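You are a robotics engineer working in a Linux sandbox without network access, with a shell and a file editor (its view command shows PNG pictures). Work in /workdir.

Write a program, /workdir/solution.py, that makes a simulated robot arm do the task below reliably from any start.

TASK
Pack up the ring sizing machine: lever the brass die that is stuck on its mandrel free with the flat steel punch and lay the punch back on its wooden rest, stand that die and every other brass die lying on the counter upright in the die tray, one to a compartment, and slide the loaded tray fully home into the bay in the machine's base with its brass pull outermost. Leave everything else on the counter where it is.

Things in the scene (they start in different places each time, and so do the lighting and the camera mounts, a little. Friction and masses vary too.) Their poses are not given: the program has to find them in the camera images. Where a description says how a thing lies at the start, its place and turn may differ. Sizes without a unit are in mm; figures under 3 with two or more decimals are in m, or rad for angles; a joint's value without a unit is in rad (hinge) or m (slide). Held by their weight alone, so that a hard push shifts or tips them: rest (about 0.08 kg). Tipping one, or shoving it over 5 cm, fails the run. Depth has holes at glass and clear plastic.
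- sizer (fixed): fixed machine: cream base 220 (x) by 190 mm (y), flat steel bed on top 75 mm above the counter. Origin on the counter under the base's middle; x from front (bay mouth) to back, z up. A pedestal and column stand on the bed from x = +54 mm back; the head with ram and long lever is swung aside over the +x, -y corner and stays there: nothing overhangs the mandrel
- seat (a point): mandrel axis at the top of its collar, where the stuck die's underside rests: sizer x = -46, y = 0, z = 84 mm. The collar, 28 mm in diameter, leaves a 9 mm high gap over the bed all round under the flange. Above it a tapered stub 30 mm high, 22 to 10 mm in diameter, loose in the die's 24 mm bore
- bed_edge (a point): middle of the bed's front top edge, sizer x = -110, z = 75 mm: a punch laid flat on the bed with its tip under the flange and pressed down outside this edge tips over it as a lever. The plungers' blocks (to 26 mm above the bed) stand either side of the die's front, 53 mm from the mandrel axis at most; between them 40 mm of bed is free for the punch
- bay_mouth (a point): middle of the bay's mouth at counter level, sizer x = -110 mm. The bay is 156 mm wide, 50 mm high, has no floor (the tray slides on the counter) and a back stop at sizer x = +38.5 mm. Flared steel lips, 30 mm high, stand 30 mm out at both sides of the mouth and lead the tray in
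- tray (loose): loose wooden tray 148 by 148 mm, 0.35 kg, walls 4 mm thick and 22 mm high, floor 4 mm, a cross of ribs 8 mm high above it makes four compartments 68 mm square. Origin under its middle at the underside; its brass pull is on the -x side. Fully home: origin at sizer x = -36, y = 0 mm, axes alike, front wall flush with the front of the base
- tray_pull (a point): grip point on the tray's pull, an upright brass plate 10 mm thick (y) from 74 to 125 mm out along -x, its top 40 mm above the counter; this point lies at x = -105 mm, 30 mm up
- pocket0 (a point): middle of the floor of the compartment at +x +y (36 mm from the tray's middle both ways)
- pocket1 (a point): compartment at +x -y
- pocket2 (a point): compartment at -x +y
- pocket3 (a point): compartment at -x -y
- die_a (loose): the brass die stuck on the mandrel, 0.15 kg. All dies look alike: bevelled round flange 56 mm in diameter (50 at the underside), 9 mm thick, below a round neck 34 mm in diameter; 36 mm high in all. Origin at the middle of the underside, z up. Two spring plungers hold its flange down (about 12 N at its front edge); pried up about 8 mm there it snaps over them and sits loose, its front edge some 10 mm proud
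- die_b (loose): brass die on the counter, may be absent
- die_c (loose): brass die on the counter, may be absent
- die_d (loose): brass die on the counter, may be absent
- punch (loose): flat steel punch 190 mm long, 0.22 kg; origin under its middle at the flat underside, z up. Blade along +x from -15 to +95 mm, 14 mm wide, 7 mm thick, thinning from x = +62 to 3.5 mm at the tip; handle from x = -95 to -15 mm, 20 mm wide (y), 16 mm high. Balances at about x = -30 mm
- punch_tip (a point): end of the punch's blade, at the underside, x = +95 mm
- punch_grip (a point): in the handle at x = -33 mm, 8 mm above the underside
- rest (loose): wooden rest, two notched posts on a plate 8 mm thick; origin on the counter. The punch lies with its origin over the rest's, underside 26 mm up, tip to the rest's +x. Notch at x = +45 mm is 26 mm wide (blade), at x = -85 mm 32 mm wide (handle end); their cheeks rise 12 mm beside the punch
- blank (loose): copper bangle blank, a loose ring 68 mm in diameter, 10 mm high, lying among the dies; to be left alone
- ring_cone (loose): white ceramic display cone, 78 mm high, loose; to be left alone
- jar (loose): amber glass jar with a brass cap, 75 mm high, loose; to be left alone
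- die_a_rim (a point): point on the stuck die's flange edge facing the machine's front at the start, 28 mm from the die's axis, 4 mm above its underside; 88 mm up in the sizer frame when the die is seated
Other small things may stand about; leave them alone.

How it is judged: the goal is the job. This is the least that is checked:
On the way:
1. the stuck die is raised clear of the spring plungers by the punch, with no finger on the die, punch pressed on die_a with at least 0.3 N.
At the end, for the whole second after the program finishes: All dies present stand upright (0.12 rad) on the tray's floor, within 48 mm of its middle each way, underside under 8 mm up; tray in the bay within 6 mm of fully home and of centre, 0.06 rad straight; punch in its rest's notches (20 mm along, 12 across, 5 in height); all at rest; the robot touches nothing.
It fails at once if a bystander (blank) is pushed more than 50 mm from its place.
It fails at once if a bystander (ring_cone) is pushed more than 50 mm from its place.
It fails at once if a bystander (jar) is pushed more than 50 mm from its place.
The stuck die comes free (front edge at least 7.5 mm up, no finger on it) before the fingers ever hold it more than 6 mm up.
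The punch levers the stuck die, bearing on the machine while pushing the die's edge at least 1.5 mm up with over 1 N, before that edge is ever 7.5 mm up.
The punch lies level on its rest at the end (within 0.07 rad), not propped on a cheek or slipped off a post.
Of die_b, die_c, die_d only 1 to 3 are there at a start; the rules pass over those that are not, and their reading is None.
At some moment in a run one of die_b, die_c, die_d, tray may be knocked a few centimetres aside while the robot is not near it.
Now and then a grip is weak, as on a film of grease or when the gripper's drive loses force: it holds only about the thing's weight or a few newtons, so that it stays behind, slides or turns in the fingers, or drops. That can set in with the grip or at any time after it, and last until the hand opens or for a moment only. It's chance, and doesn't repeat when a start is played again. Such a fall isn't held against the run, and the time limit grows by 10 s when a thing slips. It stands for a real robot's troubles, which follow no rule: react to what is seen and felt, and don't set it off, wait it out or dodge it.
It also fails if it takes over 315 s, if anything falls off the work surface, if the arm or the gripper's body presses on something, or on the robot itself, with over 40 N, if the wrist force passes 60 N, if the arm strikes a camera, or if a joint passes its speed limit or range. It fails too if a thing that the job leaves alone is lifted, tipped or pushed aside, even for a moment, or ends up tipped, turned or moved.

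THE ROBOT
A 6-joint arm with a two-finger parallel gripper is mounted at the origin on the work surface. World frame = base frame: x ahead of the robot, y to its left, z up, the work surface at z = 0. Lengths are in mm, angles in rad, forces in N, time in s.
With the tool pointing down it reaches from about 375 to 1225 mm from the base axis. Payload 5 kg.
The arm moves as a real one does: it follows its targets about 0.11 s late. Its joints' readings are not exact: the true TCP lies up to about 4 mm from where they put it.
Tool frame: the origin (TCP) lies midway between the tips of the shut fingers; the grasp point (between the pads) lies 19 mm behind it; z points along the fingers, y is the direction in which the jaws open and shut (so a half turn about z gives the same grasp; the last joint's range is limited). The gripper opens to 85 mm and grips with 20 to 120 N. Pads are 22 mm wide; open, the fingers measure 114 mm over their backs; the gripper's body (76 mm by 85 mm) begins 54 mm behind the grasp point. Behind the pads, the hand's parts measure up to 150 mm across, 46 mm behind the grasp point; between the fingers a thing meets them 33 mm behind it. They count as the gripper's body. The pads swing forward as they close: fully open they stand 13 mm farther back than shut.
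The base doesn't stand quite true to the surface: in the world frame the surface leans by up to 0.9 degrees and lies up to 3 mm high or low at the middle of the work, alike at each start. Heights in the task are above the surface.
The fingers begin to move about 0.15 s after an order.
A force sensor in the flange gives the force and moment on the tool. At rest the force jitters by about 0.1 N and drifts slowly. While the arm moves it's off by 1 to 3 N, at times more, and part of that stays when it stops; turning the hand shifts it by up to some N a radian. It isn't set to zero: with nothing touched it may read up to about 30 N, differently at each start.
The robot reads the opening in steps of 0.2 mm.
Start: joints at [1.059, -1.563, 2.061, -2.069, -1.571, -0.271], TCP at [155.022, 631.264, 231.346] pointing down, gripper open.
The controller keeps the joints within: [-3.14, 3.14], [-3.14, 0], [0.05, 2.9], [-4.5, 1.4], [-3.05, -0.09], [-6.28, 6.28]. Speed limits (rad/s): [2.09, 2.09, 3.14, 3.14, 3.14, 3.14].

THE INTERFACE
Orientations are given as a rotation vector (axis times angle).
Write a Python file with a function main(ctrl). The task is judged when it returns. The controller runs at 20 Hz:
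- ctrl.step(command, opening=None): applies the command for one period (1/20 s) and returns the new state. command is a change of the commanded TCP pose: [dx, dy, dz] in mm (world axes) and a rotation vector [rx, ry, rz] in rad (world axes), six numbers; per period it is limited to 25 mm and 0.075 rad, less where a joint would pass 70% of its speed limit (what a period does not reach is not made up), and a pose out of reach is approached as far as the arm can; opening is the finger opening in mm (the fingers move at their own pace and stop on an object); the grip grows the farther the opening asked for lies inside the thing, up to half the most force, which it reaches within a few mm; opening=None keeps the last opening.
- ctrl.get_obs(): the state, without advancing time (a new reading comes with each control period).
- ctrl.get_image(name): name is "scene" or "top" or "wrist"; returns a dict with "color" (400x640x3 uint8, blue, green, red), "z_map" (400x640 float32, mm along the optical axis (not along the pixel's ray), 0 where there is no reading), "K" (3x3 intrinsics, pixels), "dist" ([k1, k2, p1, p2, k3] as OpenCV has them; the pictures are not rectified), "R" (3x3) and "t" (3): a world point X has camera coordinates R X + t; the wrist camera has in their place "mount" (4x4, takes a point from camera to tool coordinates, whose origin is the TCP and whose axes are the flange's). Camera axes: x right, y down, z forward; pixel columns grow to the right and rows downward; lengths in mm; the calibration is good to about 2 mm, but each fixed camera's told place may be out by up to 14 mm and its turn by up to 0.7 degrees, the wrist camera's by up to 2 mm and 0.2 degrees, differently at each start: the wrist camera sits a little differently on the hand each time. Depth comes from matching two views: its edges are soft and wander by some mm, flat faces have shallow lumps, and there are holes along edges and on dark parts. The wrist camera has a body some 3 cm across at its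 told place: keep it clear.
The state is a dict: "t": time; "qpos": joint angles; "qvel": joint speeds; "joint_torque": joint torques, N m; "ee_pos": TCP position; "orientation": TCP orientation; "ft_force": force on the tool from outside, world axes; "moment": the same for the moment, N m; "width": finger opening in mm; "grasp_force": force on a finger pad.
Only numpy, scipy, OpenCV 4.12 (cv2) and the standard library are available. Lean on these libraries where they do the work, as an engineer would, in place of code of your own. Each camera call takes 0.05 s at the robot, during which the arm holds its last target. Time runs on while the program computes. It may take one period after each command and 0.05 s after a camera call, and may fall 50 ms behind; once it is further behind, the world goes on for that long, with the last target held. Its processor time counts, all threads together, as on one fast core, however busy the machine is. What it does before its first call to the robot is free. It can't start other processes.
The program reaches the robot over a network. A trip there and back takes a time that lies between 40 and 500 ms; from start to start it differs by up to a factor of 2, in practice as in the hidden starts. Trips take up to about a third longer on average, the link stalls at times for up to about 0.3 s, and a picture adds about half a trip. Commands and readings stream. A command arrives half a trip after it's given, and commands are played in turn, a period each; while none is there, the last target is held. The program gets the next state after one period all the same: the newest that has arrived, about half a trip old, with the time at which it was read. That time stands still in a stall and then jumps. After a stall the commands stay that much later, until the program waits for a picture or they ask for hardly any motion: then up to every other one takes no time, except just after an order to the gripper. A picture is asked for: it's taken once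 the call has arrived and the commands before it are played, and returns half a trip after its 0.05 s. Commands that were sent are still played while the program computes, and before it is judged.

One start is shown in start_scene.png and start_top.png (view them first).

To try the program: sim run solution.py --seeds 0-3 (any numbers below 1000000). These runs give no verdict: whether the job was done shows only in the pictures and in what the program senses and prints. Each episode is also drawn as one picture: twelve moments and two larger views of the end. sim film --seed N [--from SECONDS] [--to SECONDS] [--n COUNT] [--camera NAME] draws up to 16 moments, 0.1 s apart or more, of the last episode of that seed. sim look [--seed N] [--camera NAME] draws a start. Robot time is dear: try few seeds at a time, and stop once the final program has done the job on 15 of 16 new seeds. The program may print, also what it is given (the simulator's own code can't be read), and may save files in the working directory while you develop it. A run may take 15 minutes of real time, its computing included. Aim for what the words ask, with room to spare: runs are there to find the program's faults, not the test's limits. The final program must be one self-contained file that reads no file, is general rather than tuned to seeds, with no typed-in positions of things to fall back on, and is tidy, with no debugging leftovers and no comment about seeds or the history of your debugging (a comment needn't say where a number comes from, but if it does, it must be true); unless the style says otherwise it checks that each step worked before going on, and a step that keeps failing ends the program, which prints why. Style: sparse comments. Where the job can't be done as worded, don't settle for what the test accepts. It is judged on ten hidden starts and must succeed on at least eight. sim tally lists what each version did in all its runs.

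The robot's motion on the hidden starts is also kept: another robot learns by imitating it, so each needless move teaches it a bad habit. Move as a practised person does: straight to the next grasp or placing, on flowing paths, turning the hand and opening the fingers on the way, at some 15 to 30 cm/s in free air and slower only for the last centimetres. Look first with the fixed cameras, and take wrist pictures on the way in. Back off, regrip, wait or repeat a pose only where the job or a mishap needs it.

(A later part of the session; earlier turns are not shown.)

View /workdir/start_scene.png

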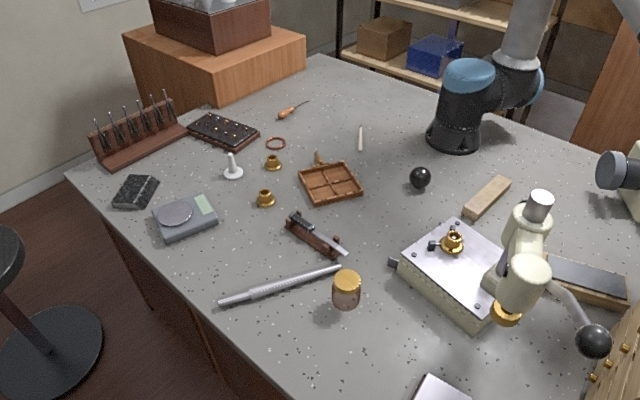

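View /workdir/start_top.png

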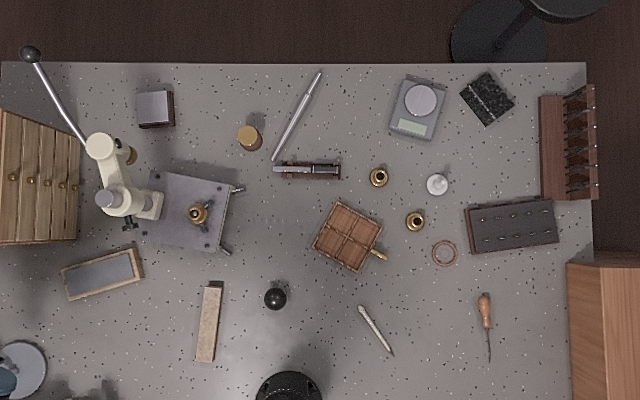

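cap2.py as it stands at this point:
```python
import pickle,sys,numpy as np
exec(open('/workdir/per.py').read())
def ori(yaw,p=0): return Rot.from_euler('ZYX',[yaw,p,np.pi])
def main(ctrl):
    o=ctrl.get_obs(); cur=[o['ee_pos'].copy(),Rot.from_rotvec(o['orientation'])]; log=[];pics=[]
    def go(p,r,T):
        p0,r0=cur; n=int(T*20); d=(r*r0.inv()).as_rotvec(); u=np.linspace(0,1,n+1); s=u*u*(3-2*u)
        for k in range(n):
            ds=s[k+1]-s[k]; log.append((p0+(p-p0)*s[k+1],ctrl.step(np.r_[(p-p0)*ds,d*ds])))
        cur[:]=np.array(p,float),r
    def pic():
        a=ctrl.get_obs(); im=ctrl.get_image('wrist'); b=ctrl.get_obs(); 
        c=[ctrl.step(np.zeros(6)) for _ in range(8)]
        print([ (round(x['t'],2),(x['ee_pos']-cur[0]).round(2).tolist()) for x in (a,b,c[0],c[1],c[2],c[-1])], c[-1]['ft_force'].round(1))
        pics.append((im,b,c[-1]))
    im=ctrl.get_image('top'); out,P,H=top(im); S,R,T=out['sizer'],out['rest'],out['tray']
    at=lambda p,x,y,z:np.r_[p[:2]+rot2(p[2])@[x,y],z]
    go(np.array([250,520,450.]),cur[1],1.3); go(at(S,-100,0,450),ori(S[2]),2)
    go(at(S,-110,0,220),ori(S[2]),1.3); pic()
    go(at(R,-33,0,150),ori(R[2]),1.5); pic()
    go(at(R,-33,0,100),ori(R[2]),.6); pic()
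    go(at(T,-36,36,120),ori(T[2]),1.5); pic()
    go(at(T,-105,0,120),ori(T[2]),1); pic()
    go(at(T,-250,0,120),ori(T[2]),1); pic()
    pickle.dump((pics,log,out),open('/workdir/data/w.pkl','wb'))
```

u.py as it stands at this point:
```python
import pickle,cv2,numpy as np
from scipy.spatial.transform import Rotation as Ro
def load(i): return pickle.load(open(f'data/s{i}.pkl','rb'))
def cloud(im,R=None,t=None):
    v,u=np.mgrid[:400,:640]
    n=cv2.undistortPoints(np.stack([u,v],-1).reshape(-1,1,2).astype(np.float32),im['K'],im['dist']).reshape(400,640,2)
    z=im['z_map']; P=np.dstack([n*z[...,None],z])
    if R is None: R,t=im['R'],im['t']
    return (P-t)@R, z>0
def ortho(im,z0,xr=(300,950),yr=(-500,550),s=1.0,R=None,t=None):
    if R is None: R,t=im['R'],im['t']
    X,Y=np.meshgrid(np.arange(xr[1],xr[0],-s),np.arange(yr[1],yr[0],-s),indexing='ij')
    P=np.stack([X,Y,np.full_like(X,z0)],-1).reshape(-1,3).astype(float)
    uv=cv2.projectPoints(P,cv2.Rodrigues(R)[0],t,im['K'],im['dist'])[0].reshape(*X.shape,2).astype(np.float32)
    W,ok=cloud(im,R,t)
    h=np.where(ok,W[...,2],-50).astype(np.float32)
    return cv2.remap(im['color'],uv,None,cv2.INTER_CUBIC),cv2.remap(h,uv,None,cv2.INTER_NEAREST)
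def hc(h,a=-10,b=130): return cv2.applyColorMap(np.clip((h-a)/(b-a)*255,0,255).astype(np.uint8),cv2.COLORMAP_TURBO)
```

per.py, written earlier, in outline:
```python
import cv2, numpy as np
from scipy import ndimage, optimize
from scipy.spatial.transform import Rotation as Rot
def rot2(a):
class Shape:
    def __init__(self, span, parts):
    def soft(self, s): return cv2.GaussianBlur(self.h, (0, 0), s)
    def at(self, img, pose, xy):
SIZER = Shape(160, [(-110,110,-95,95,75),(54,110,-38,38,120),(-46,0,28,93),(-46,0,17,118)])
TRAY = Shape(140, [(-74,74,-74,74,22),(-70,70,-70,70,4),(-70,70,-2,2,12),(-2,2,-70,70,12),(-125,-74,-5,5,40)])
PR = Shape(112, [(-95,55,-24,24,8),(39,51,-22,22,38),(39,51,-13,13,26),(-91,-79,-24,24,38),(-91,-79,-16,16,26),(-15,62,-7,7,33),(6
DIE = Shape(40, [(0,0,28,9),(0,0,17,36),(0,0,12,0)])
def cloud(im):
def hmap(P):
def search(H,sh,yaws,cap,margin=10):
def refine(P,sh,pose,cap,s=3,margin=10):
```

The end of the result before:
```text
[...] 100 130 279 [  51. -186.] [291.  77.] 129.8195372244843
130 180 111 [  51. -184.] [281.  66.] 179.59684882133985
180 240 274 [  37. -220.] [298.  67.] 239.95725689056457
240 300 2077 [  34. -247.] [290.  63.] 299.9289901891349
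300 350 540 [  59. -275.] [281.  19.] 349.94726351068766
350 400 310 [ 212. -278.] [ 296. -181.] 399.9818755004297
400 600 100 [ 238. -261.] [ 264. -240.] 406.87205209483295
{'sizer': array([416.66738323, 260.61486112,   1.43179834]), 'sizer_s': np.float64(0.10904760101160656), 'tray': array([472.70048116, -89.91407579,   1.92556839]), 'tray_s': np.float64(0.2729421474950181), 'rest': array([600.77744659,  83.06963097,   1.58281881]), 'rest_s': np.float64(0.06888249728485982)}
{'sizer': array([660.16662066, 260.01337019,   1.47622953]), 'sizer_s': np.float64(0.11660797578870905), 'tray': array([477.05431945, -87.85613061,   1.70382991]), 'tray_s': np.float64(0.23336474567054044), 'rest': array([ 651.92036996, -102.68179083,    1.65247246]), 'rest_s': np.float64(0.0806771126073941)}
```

```bash
cd /workdir; sim run cap2.py --seeds 0-0; python3 - <<'E'
from u import *
pics,log,out=pickle.load(open('data/w.pkl','rb'))
o=[]
for im,b,c in pics:
    Rw=Ro.from_rotvec(c['orientation']).as_matrix(); M=im['mount']; Rc=Rw@M[:3,:3]; pc=Rw@M[:3,3]+c['ee_pos']
    W,ok=cloud(im,Rc.T,-Rc.T@pc); h=np.where(ok,W[...,2],-50)
    o.append(np.hstack([im['color'],hc(h,-10,130 if not o else 50)]))
cv2.imwrite('a.png',np.vstack(o[:3]));cv2.imwrite('b.png',np.vstack(o[3:]))
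E
```

View /workdir/a.png

View /workdir/b.png

```text
seed 0: ran (17.11 s, 1.04 s of it while the program computed)
  peaks (forces smoothed over 0.04 s; joint_speed as a share of its limit): {'wrist_N': 1.18, 'joint_speed': 0.37}
  printed:
    [(5.84, [0.33, 1.24, 29.22]), (6.15, [-0.2, 0.05, 0.36]), (6.2, [-0.12, 0.02, 0.07]), (6.23, [-0.08, 0.01, 0.0]), (6.28, [-0.04, 0.0, -0.01]), (6.53, [-0.0, 0.0, -0.0])] [  6.8  12.5 -20.6]
    [(8.05, [-12.6, 9.86, 6.19]), (8.32, [-0.47, 0.3, 0.13]), (8.37, [-0.18, 0.1, 0.0]), (8.43, [-0.06, 0.02, -0.03]), (8.48, [-0.02, -0.0, -0.02]), (8.72, [-0.0, 0.0, -0.0])] [  5.   12.6 -20.3]
    [(9.32, [0.12, -0.02, 23.38]), (9.65, [-0.18, 0.04, 0.18]), (9.69, [-0.12, 0.03, 0.02]), (9.75, [-0.05, 0.01, -0.02]), (9.8, [-0.02, 0.0, -0.02]), (10.04, [0.0, -0.0, 0.0])] [  5.1  11.9 -20.1]
    [(11.55, [23.26, 4.6, -1.75]), (11.85, [0.48, 0.12, -0.02]), (11.9, [0.2, 0.03, 0.03]), (11.95, [0.07, 0.01, 0.03]), (11.98, [0.03, -0.0, 0.02]), (12.22, [-0.0, 0.0, 0.0])] [  6.1  12.9 -21.2]
    [(13.24, [-5.83, 13.9, 0.03]), (13.57, [-0.06, 0.15, 0.01]), (13.62, [-0.02, 0.04, -0.0]), (13.66, [-0.01, 0.01, -0.01]), (13.72, [-0.01, 0.0, -0.01]), (13.97, [0.0, 0.0, 0.0])] [  5.1  12.9 -20.7]
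    [(14.97, [2.3, 26.6, 0.05]), (15.26, [0.08, 0.62, 0.02]), (15.3, [0.03, 0.24, 0.0]), (15.36, [0.0, 0.05, -0.01]), (15.39, [-0.01, 0.02, -0.01]), (15.64, [-0.0, 0.0, 0.0])] [  5.6  12.6 -21. ]
seed 0 drawn, picture: /workdir/pics/film_42_0.png
1 run
```

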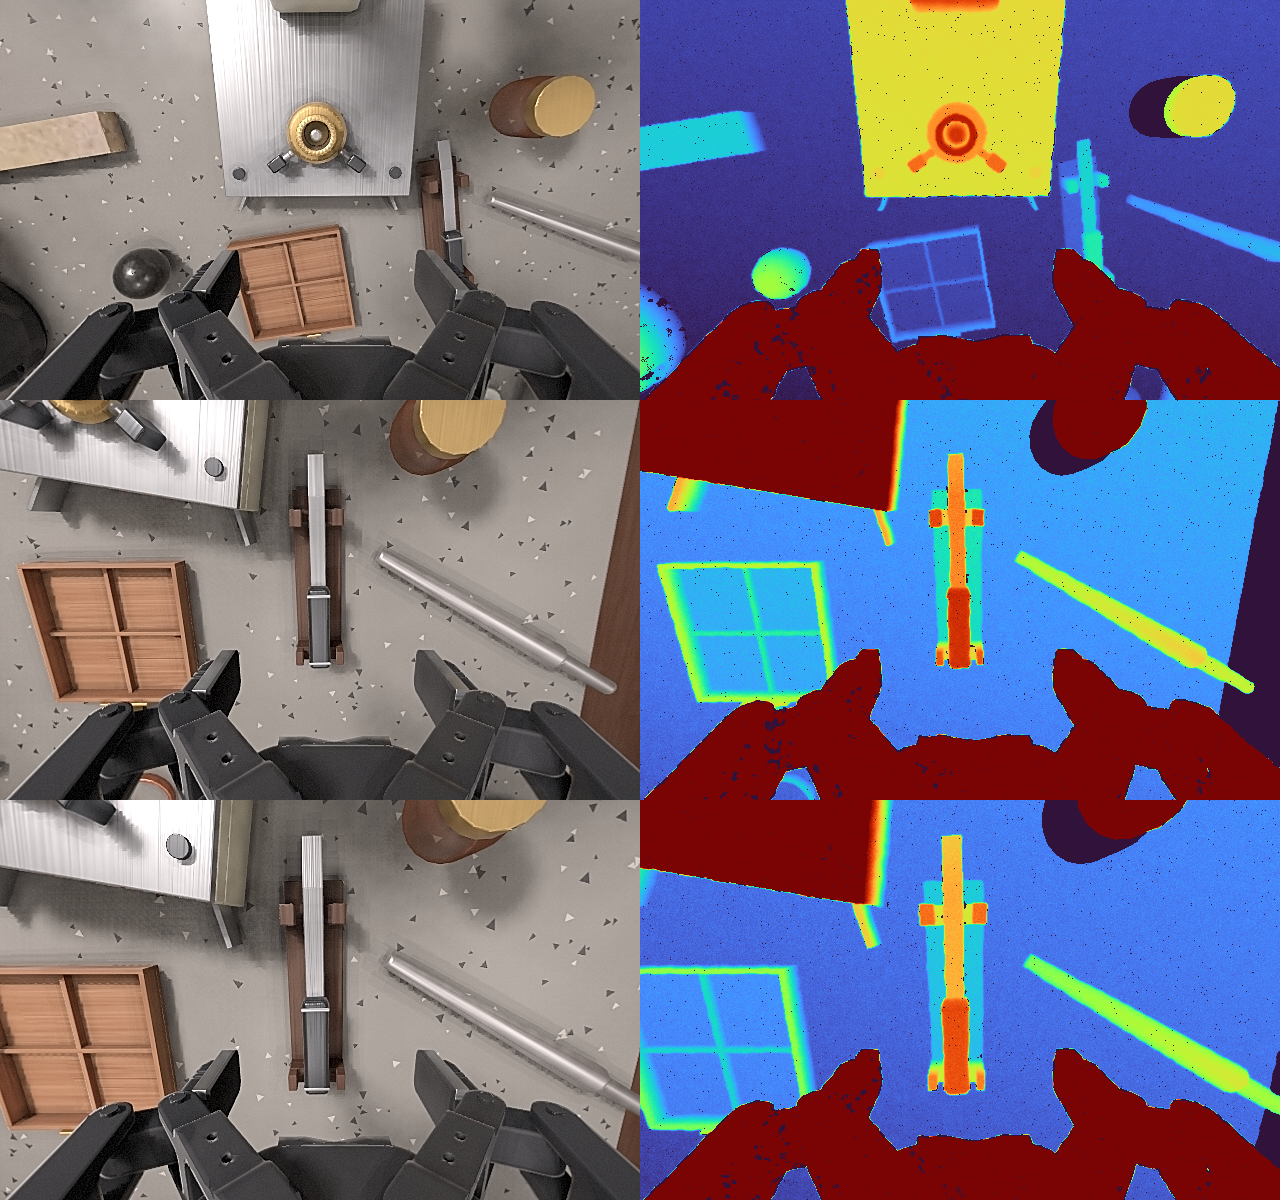

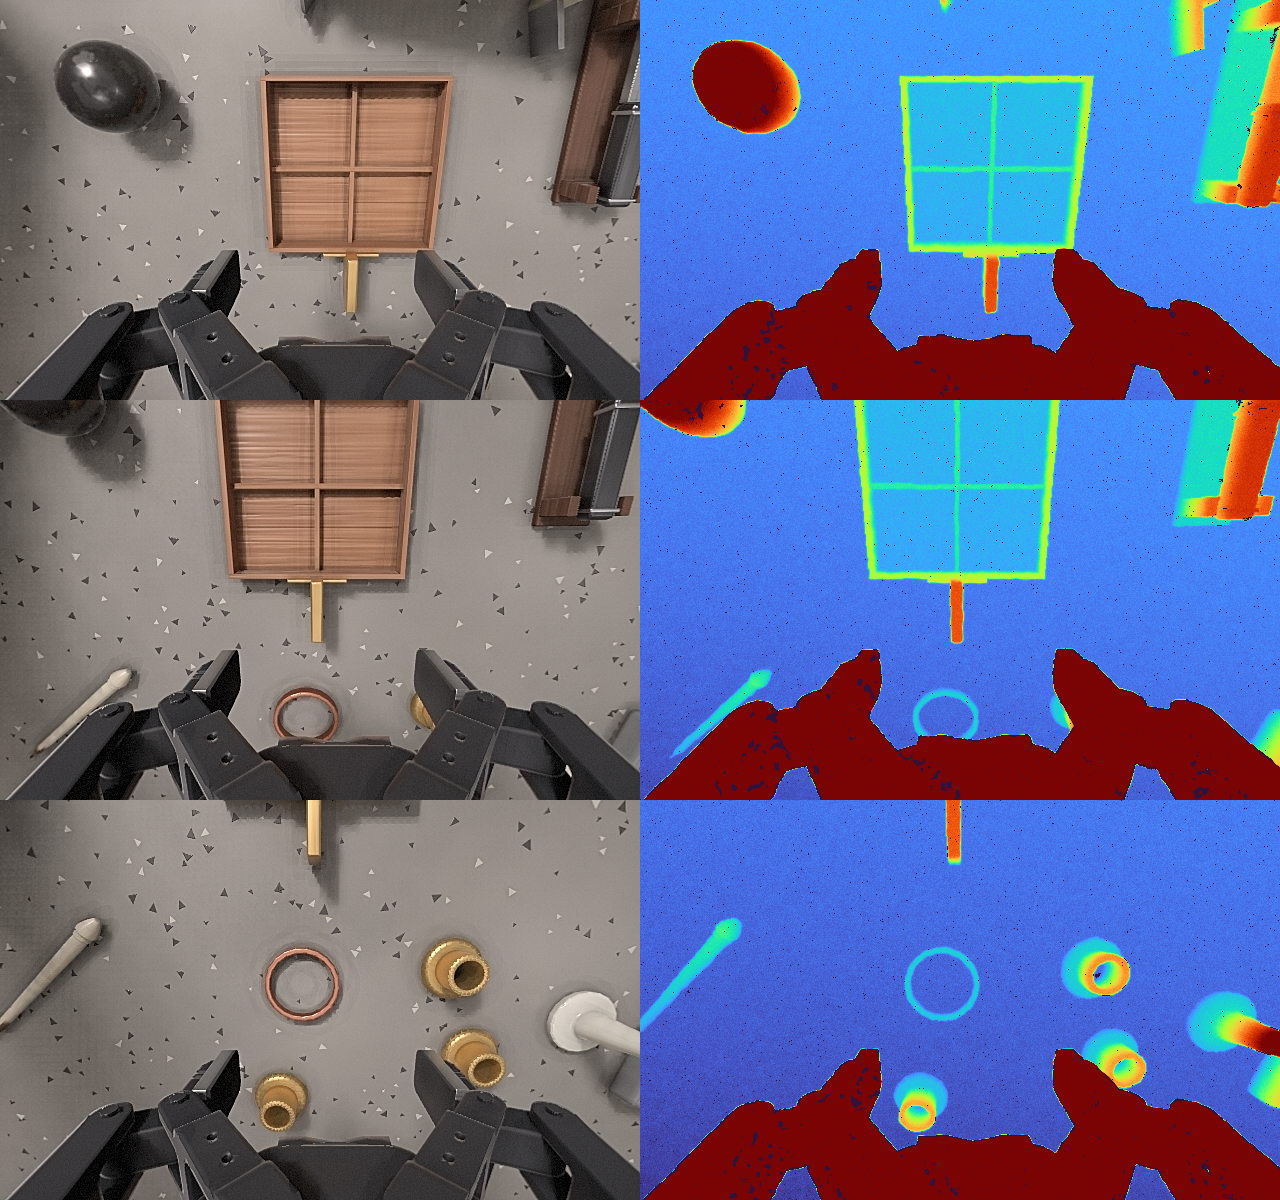

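```bash
cd /workdir; cat > t3.py <<'E'
import u,pickle; from per import *; from u import hc
pics,log,out=pickle.load(open('data/w.pkl','rb'))
def cl(k):
    im,b,c=pics[k]
    Rw=Rot.from_rotvec(b['orientation']).as_matrix(); M=im['mount']; Rc=Rw@M[:3,:3]; pc=Rw@M[:3,3]+b['ee_pos']
    W,ok=u.cloud(im,Rc.T,-Rc.T@pc); P=W[ok]; Q=P[abs(P[:,2])<15][::5]; m=np.ones(len(Q),bool)
    for th in (4,2,1.5,1):
        c=np.linalg.lstsq(np.c_[Q[m,:2],np.ones(m.sum())],Q[m,2],rcond=None)[0]
        r=Q[:,2]-Q[:,:2]@c[:2]-c[2]; m=abs(r)<th
    print(k,np.degrees(c[:2]).round(2),(c@[550,0,1]).round(2),r[m].std().round(2))
    n=np.r_[-c[:2],1]; n/=np.linalg.norm(n); R=Rot.align_vectors([[0,0,1]],[n])[0]; o=np.r_[550,0,c@[550,0,1]]
    return R.apply(P-o)+[550,0,0]
def plot(P,p,xr,yr,zr,s=4):
    q=np.c_[(P[:,:2]-p[:2])@rot2(p[2]),P[:,2]]; q=q[(q[:,0]>xr[0])&(q[:,0]<xr[1])&(q[:,1]>yr[0])&(q[:,1]<yr[1])&(q[:,2]<zr)]; q=q[np.argsort(q[:,2])]
    I=np.zeros(((yr[1]-yr[0]+zr+5)*s,(xr[1]-xr[0])*s,3),np.uint8); col=hc(q[:,2:3],-2,zr)[:,0]
    for a,c in zip(q,col):
        cv2.circle(I,(int((a[0]-xr[0])*s),int((yr[1]-a[1])*s)),2,c.tolist(),-1); cv2.circle(I,(int((a[0]-xr[0])*s),int((yr[1]-yr[0]+zr-a[2])*s)),0,c.tolist(),-1)
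    for x in range(xr[0],xr[1],10): I[::3,(x-xr[0])*s]=200; cv2.putText(I,str(x),((x-xr[0])*s,10),0,.35,(255,255,255))
    for y in range(yr[1],yr[0],-10): I[(yr[1]-y)*s,::3]=200; cv2.putText(I,str(y),(0,(yr[1]-y)*s),0,.35,(255,255,255))
    for z in range(0,zr,10): I[(yr[1]-yr[0]+zr-z)*s,::3]=200;cv2.putText(I,str(z),(0,(yr[1]-yr[0]+zr-z)*s),0,.35,(255,255,255))
    return I
if __name__=='__main__':
  Ps=[cl(k) for k in range(6)]
  S=refine(Ps[0],SIZER,out['sizer'],125,2); R=refine(Ps[2],PR,out['rest'],50,1.5);T=refine(Ps[3],TRAY,out['tray'],50,1.5)
  print(out,S,R,T,refine(Ps[1],PR,out['rest'],50,1.5),refine(Ps[4],TRAY,out['tray'],50,1.5),refine(Ps[1],TRAY,out['tray'],50,1.5))
  cv2.imwrite('a.png',np.vstack([plot(Ps[2],R,(-110,110),(-40,40),50,6),plot(np.vstack(Ps[3:]),T,(-140,80),(-30,30),50,6)]))
  cv2.imwrite('b.png',plot(np.vstack(Ps[:3]),S,(-160,90),(-110,110),130,4))
E
python3 t3.py
```

View /workdir/a.png

View /workdir/b.png

```text
0 [0.33 0.7 ] -2.83 0.52
1 [0.3  0.64] 0.86 0.5
2 [0.27 0.62] -2.52 0.5
3 [0.23 0.64] 1.23 0.5
4 [0.22 0.65] 0.83 0.5
5 [0.18 0.62] 0.3 0.5
{'sizer': array([576.14653381, 197.94647467,   1.31505129]), 'sizer_s': np.float64(0.1146571589561059), 'tray': array([480.10548739, -37.02992573,   1.49010218]), 'tray_s': np.float64(0.24809573511382596), 'rest': array([693.47099124,  13.01318418,   1.48472403]), 'rest_s': np.float64(0.09684116640754921)} [571.00399991 194.00287068   1.32324034] [688.30228625   9.75287042   1.50268519] [471.54361073 -43.38218967   1.48709225] [690.24920422   8.14325479   1.50410673] [476.47383702 -45.55239082   1.48732598] [478.45015729 -44.93111071   1.49055124]
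```

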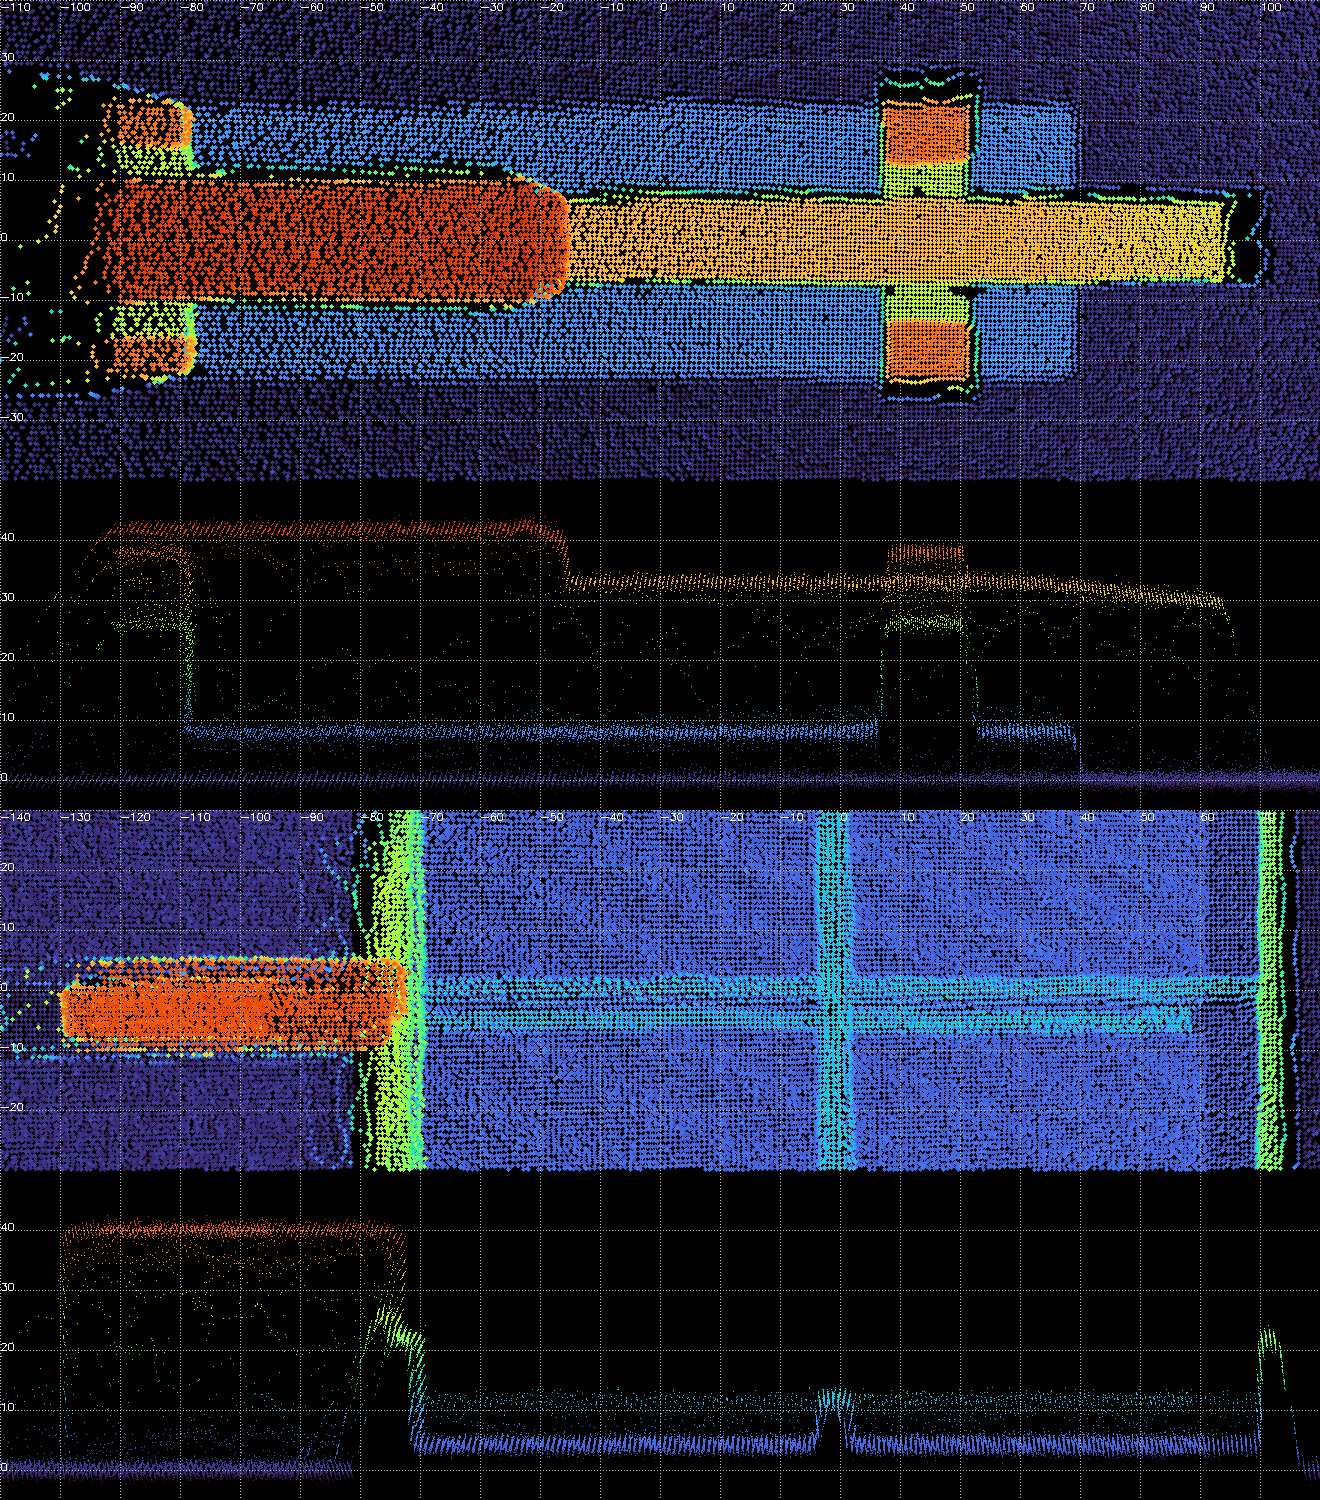

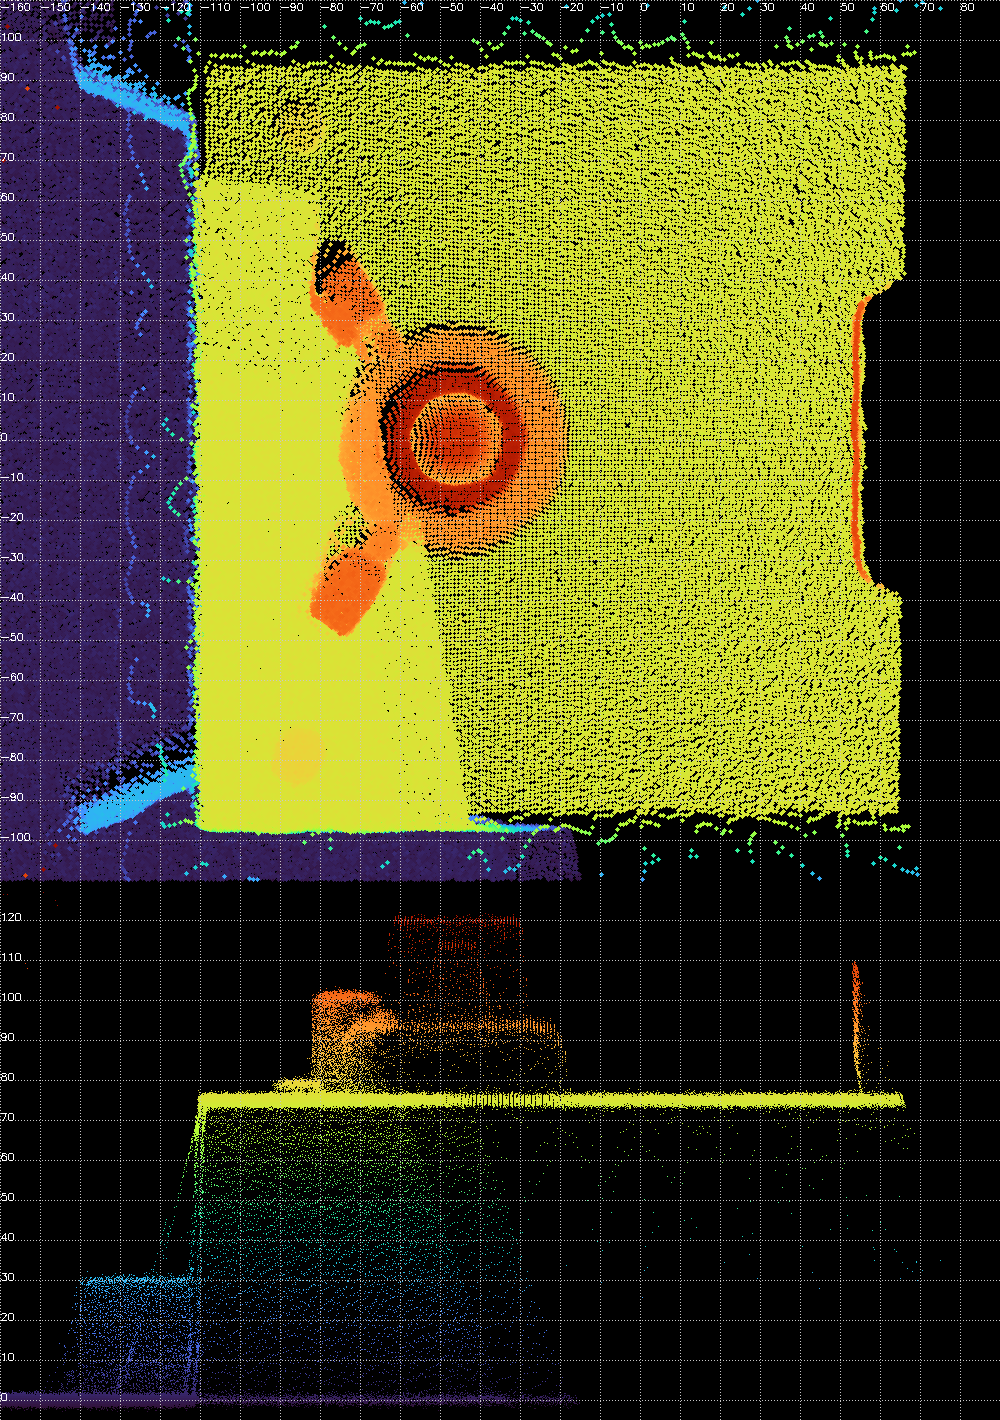

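```bash
cd /workdir; cat > t4.py <<'E'
from u import load; from per import *; import pickle
L=[]
for i in range(40):
    o,P,H=top(load(i)['top']); S=o['sizer']
    rel=lambda p:np.r_[(p[:2]-S[:2])@rot2(S[2]),p[2]-S[2]]
    L.append((rel(o['rest']),rel(o['tray'])))
pickle.dump(L,open('data/lay.pkl','wb'))
x,y=np.mgrid[-700:80:1.,-360:360:1.]; G=np.stack([x,y],-1)
def box(p,x0,x1,y0,y1,m=0):
    q=(G-p[:2])@rot2(p[2]); return np.hypot(np.maximum(0,np.maximum(x0-q[...,0],q[...,0]-x1)),np.maximum(0,np.maximum(y0-q[...,1],q[...,1]-y1)))<=m
M=((x>-110)&(abs(y)>78)&(abs(y)<95))|((x>-140)&(x<=-110)&(abs(abs(y)-2-(78+(-110-x)*.42))<2))
k=np.stack(np.mgrid[-135:136,-135:136],-1).astype(float); yaws=np.radians(np.arange(-60,61,1.))
def foot(a):
    q=k@rot2(a); return (((abs(q)<74).all(-1))|((q[...,0]>-125)&(q[...,0]<0)&(abs(q[...,1])<5))|((abs(q[...,0]+108)<11)&(abs(q[...,1])<16))).astype(np.float32)
F=[foot(a) for a in yaws]
for i,(r,t) in enumerate(L):
    if abs(r[1])>125 and i!=0: continue
    res=[]
    for punch,m in ((1,3),(0,3),(0,0),(0,-5)):
        e=min(m,0); O=M|box(r,-100-e,69+e,-23-e,23+e,max(m,0))
        if punch: O|=box(r,0,95,-7,7,m)
        free=np.array([cv2.filter2D(O.astype(np.float32),-1,f,borderType=cv2.BORDER_CONSTANT)<.5 for f in F])
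        lab=ndimage.label(free,np.ones((3,3,3)))[0]; g=lab[60,700-40,360]
        s=lab[int(round(np.degrees(t[2])))+60,int(t[0])+700,int(t[1])+360]
        res.append('slide' if s==g else 'lift' if (lab[:,:700-186]==g).any() else 'NO')
    print(i,r[:2].round(),np.degrees(r[2]).round(),t[:2].round(),res,flush=True)
E
python3 t4.py
```

```text
0 [-149. -160.] 10.0 [-252.   33.] ['slide', 'slide', 'slide', 'slide']
1 [-286.  -31.] -3.0 [-254.  132.] ['NO', 'NO', 'NO', 'NO']
4 [-291.  -88.] 1.0 [-253.  118.] ['slide', 'slide', 'slide', 'slide']
7 [-362.  -26.] 10.0 [-364.  149.] ['slide', 'slide', 'slide', 'slide']
8 [-267.  -79.] 0.0 [-293.   80.] ['NO', 'NO', 'NO', 'slide']
9 [-230.  -19.] 4.0 [-421.  123.] ['lift', 'lift', 'lift', 'NO']
12 [-452. -112.] 11.0 [-490.   76.] ['slide', 'slide', 'slide', 'slide']
14 [-397. -119.] -0.0 [-416.   55.] ['slide', 'slide', 'slide', 'slide']
16 [-264. -118.] 15.0 [-407.    3.] ['slide', 'slide', 'slide', 'slide']
30 [-426. -123.] 6.0 [-423.   82.] ['slide', 'slide', 'slide', 'slide']
35 [-380.  -42.] -8.0 [-374.  191.] ['slide', 'slide', 'slide', 'slide']
36 [-291.  -72.] 14.0 [-269.  124.] ['NO', 'NO', 'NO', 'NO']
37 [-401.  -78.] -1.0 [-301.   63.] ['slide', 'slide', 'slide', 'slide']
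39 [-273. -120.] 9.0 [-251.   71.] ['slide', 'slide', 'slide', 'slide']
```

```bash
cd /workdir; cat > t5.py <<'E'
from u import load,hc; from per import *; from t3 import plot
A=[];ims=[]
for i in range(8):
    im=load(i)['top']; o,P,H=top(im); S=o['sizer']; A.append(np.c_[(P[:,:2]-S[:2])@rot2(S[2]),P[:,2]])
    if i in(0,2,4,6):
        h=cv2.cvtColor(im['color'],cv2.COLOR_BGR2HSV); ims.append(np.hstack([hc(h[60:,150:520,1],0,200),hc(h[60:,150:520,0],0,40)]))
A=np.vstack(A); A=A[A[:,2]>100]
cv2.imwrite('a.png',plot(A,np.zeros(3),(-80,180),(-120,100),360,2))
cv2.imwrite('b.png',np.vstack([np.hstack(ims[:2]),np.hstack(ims[2:])]))
for lo in range(130,350,20):
    m=(A[:,2]>lo)&(A[:,2]<lo+20)&(abs(A[:,1])<20)&(A[:,0]>-30)&(A[:,0]<200)
    if m.any(): print(lo,m.sum(),np.percentile(A[m,0],[0,5,50]).round())
E
python3 t5.py
```

View /workdir/a.png

View /workdir/b.png

View /workdir/pics/film_42_0.png

```text
130 295 [56. 58. 64.]
150 162 [55. 57. 62.]
170 81 [50. 52. 57.]
190 109 [44. 46. 50.]
210 244 [41. 42. 46.]
230 441 [40. 42. 45.]
250 486 [40. 42. 45.]
270 1698 [40. 44. 55.]
290 660 [53. 57. 62.]
310 2164 [53. 58. 73.]
330 3 [64. 64. 68.]
```

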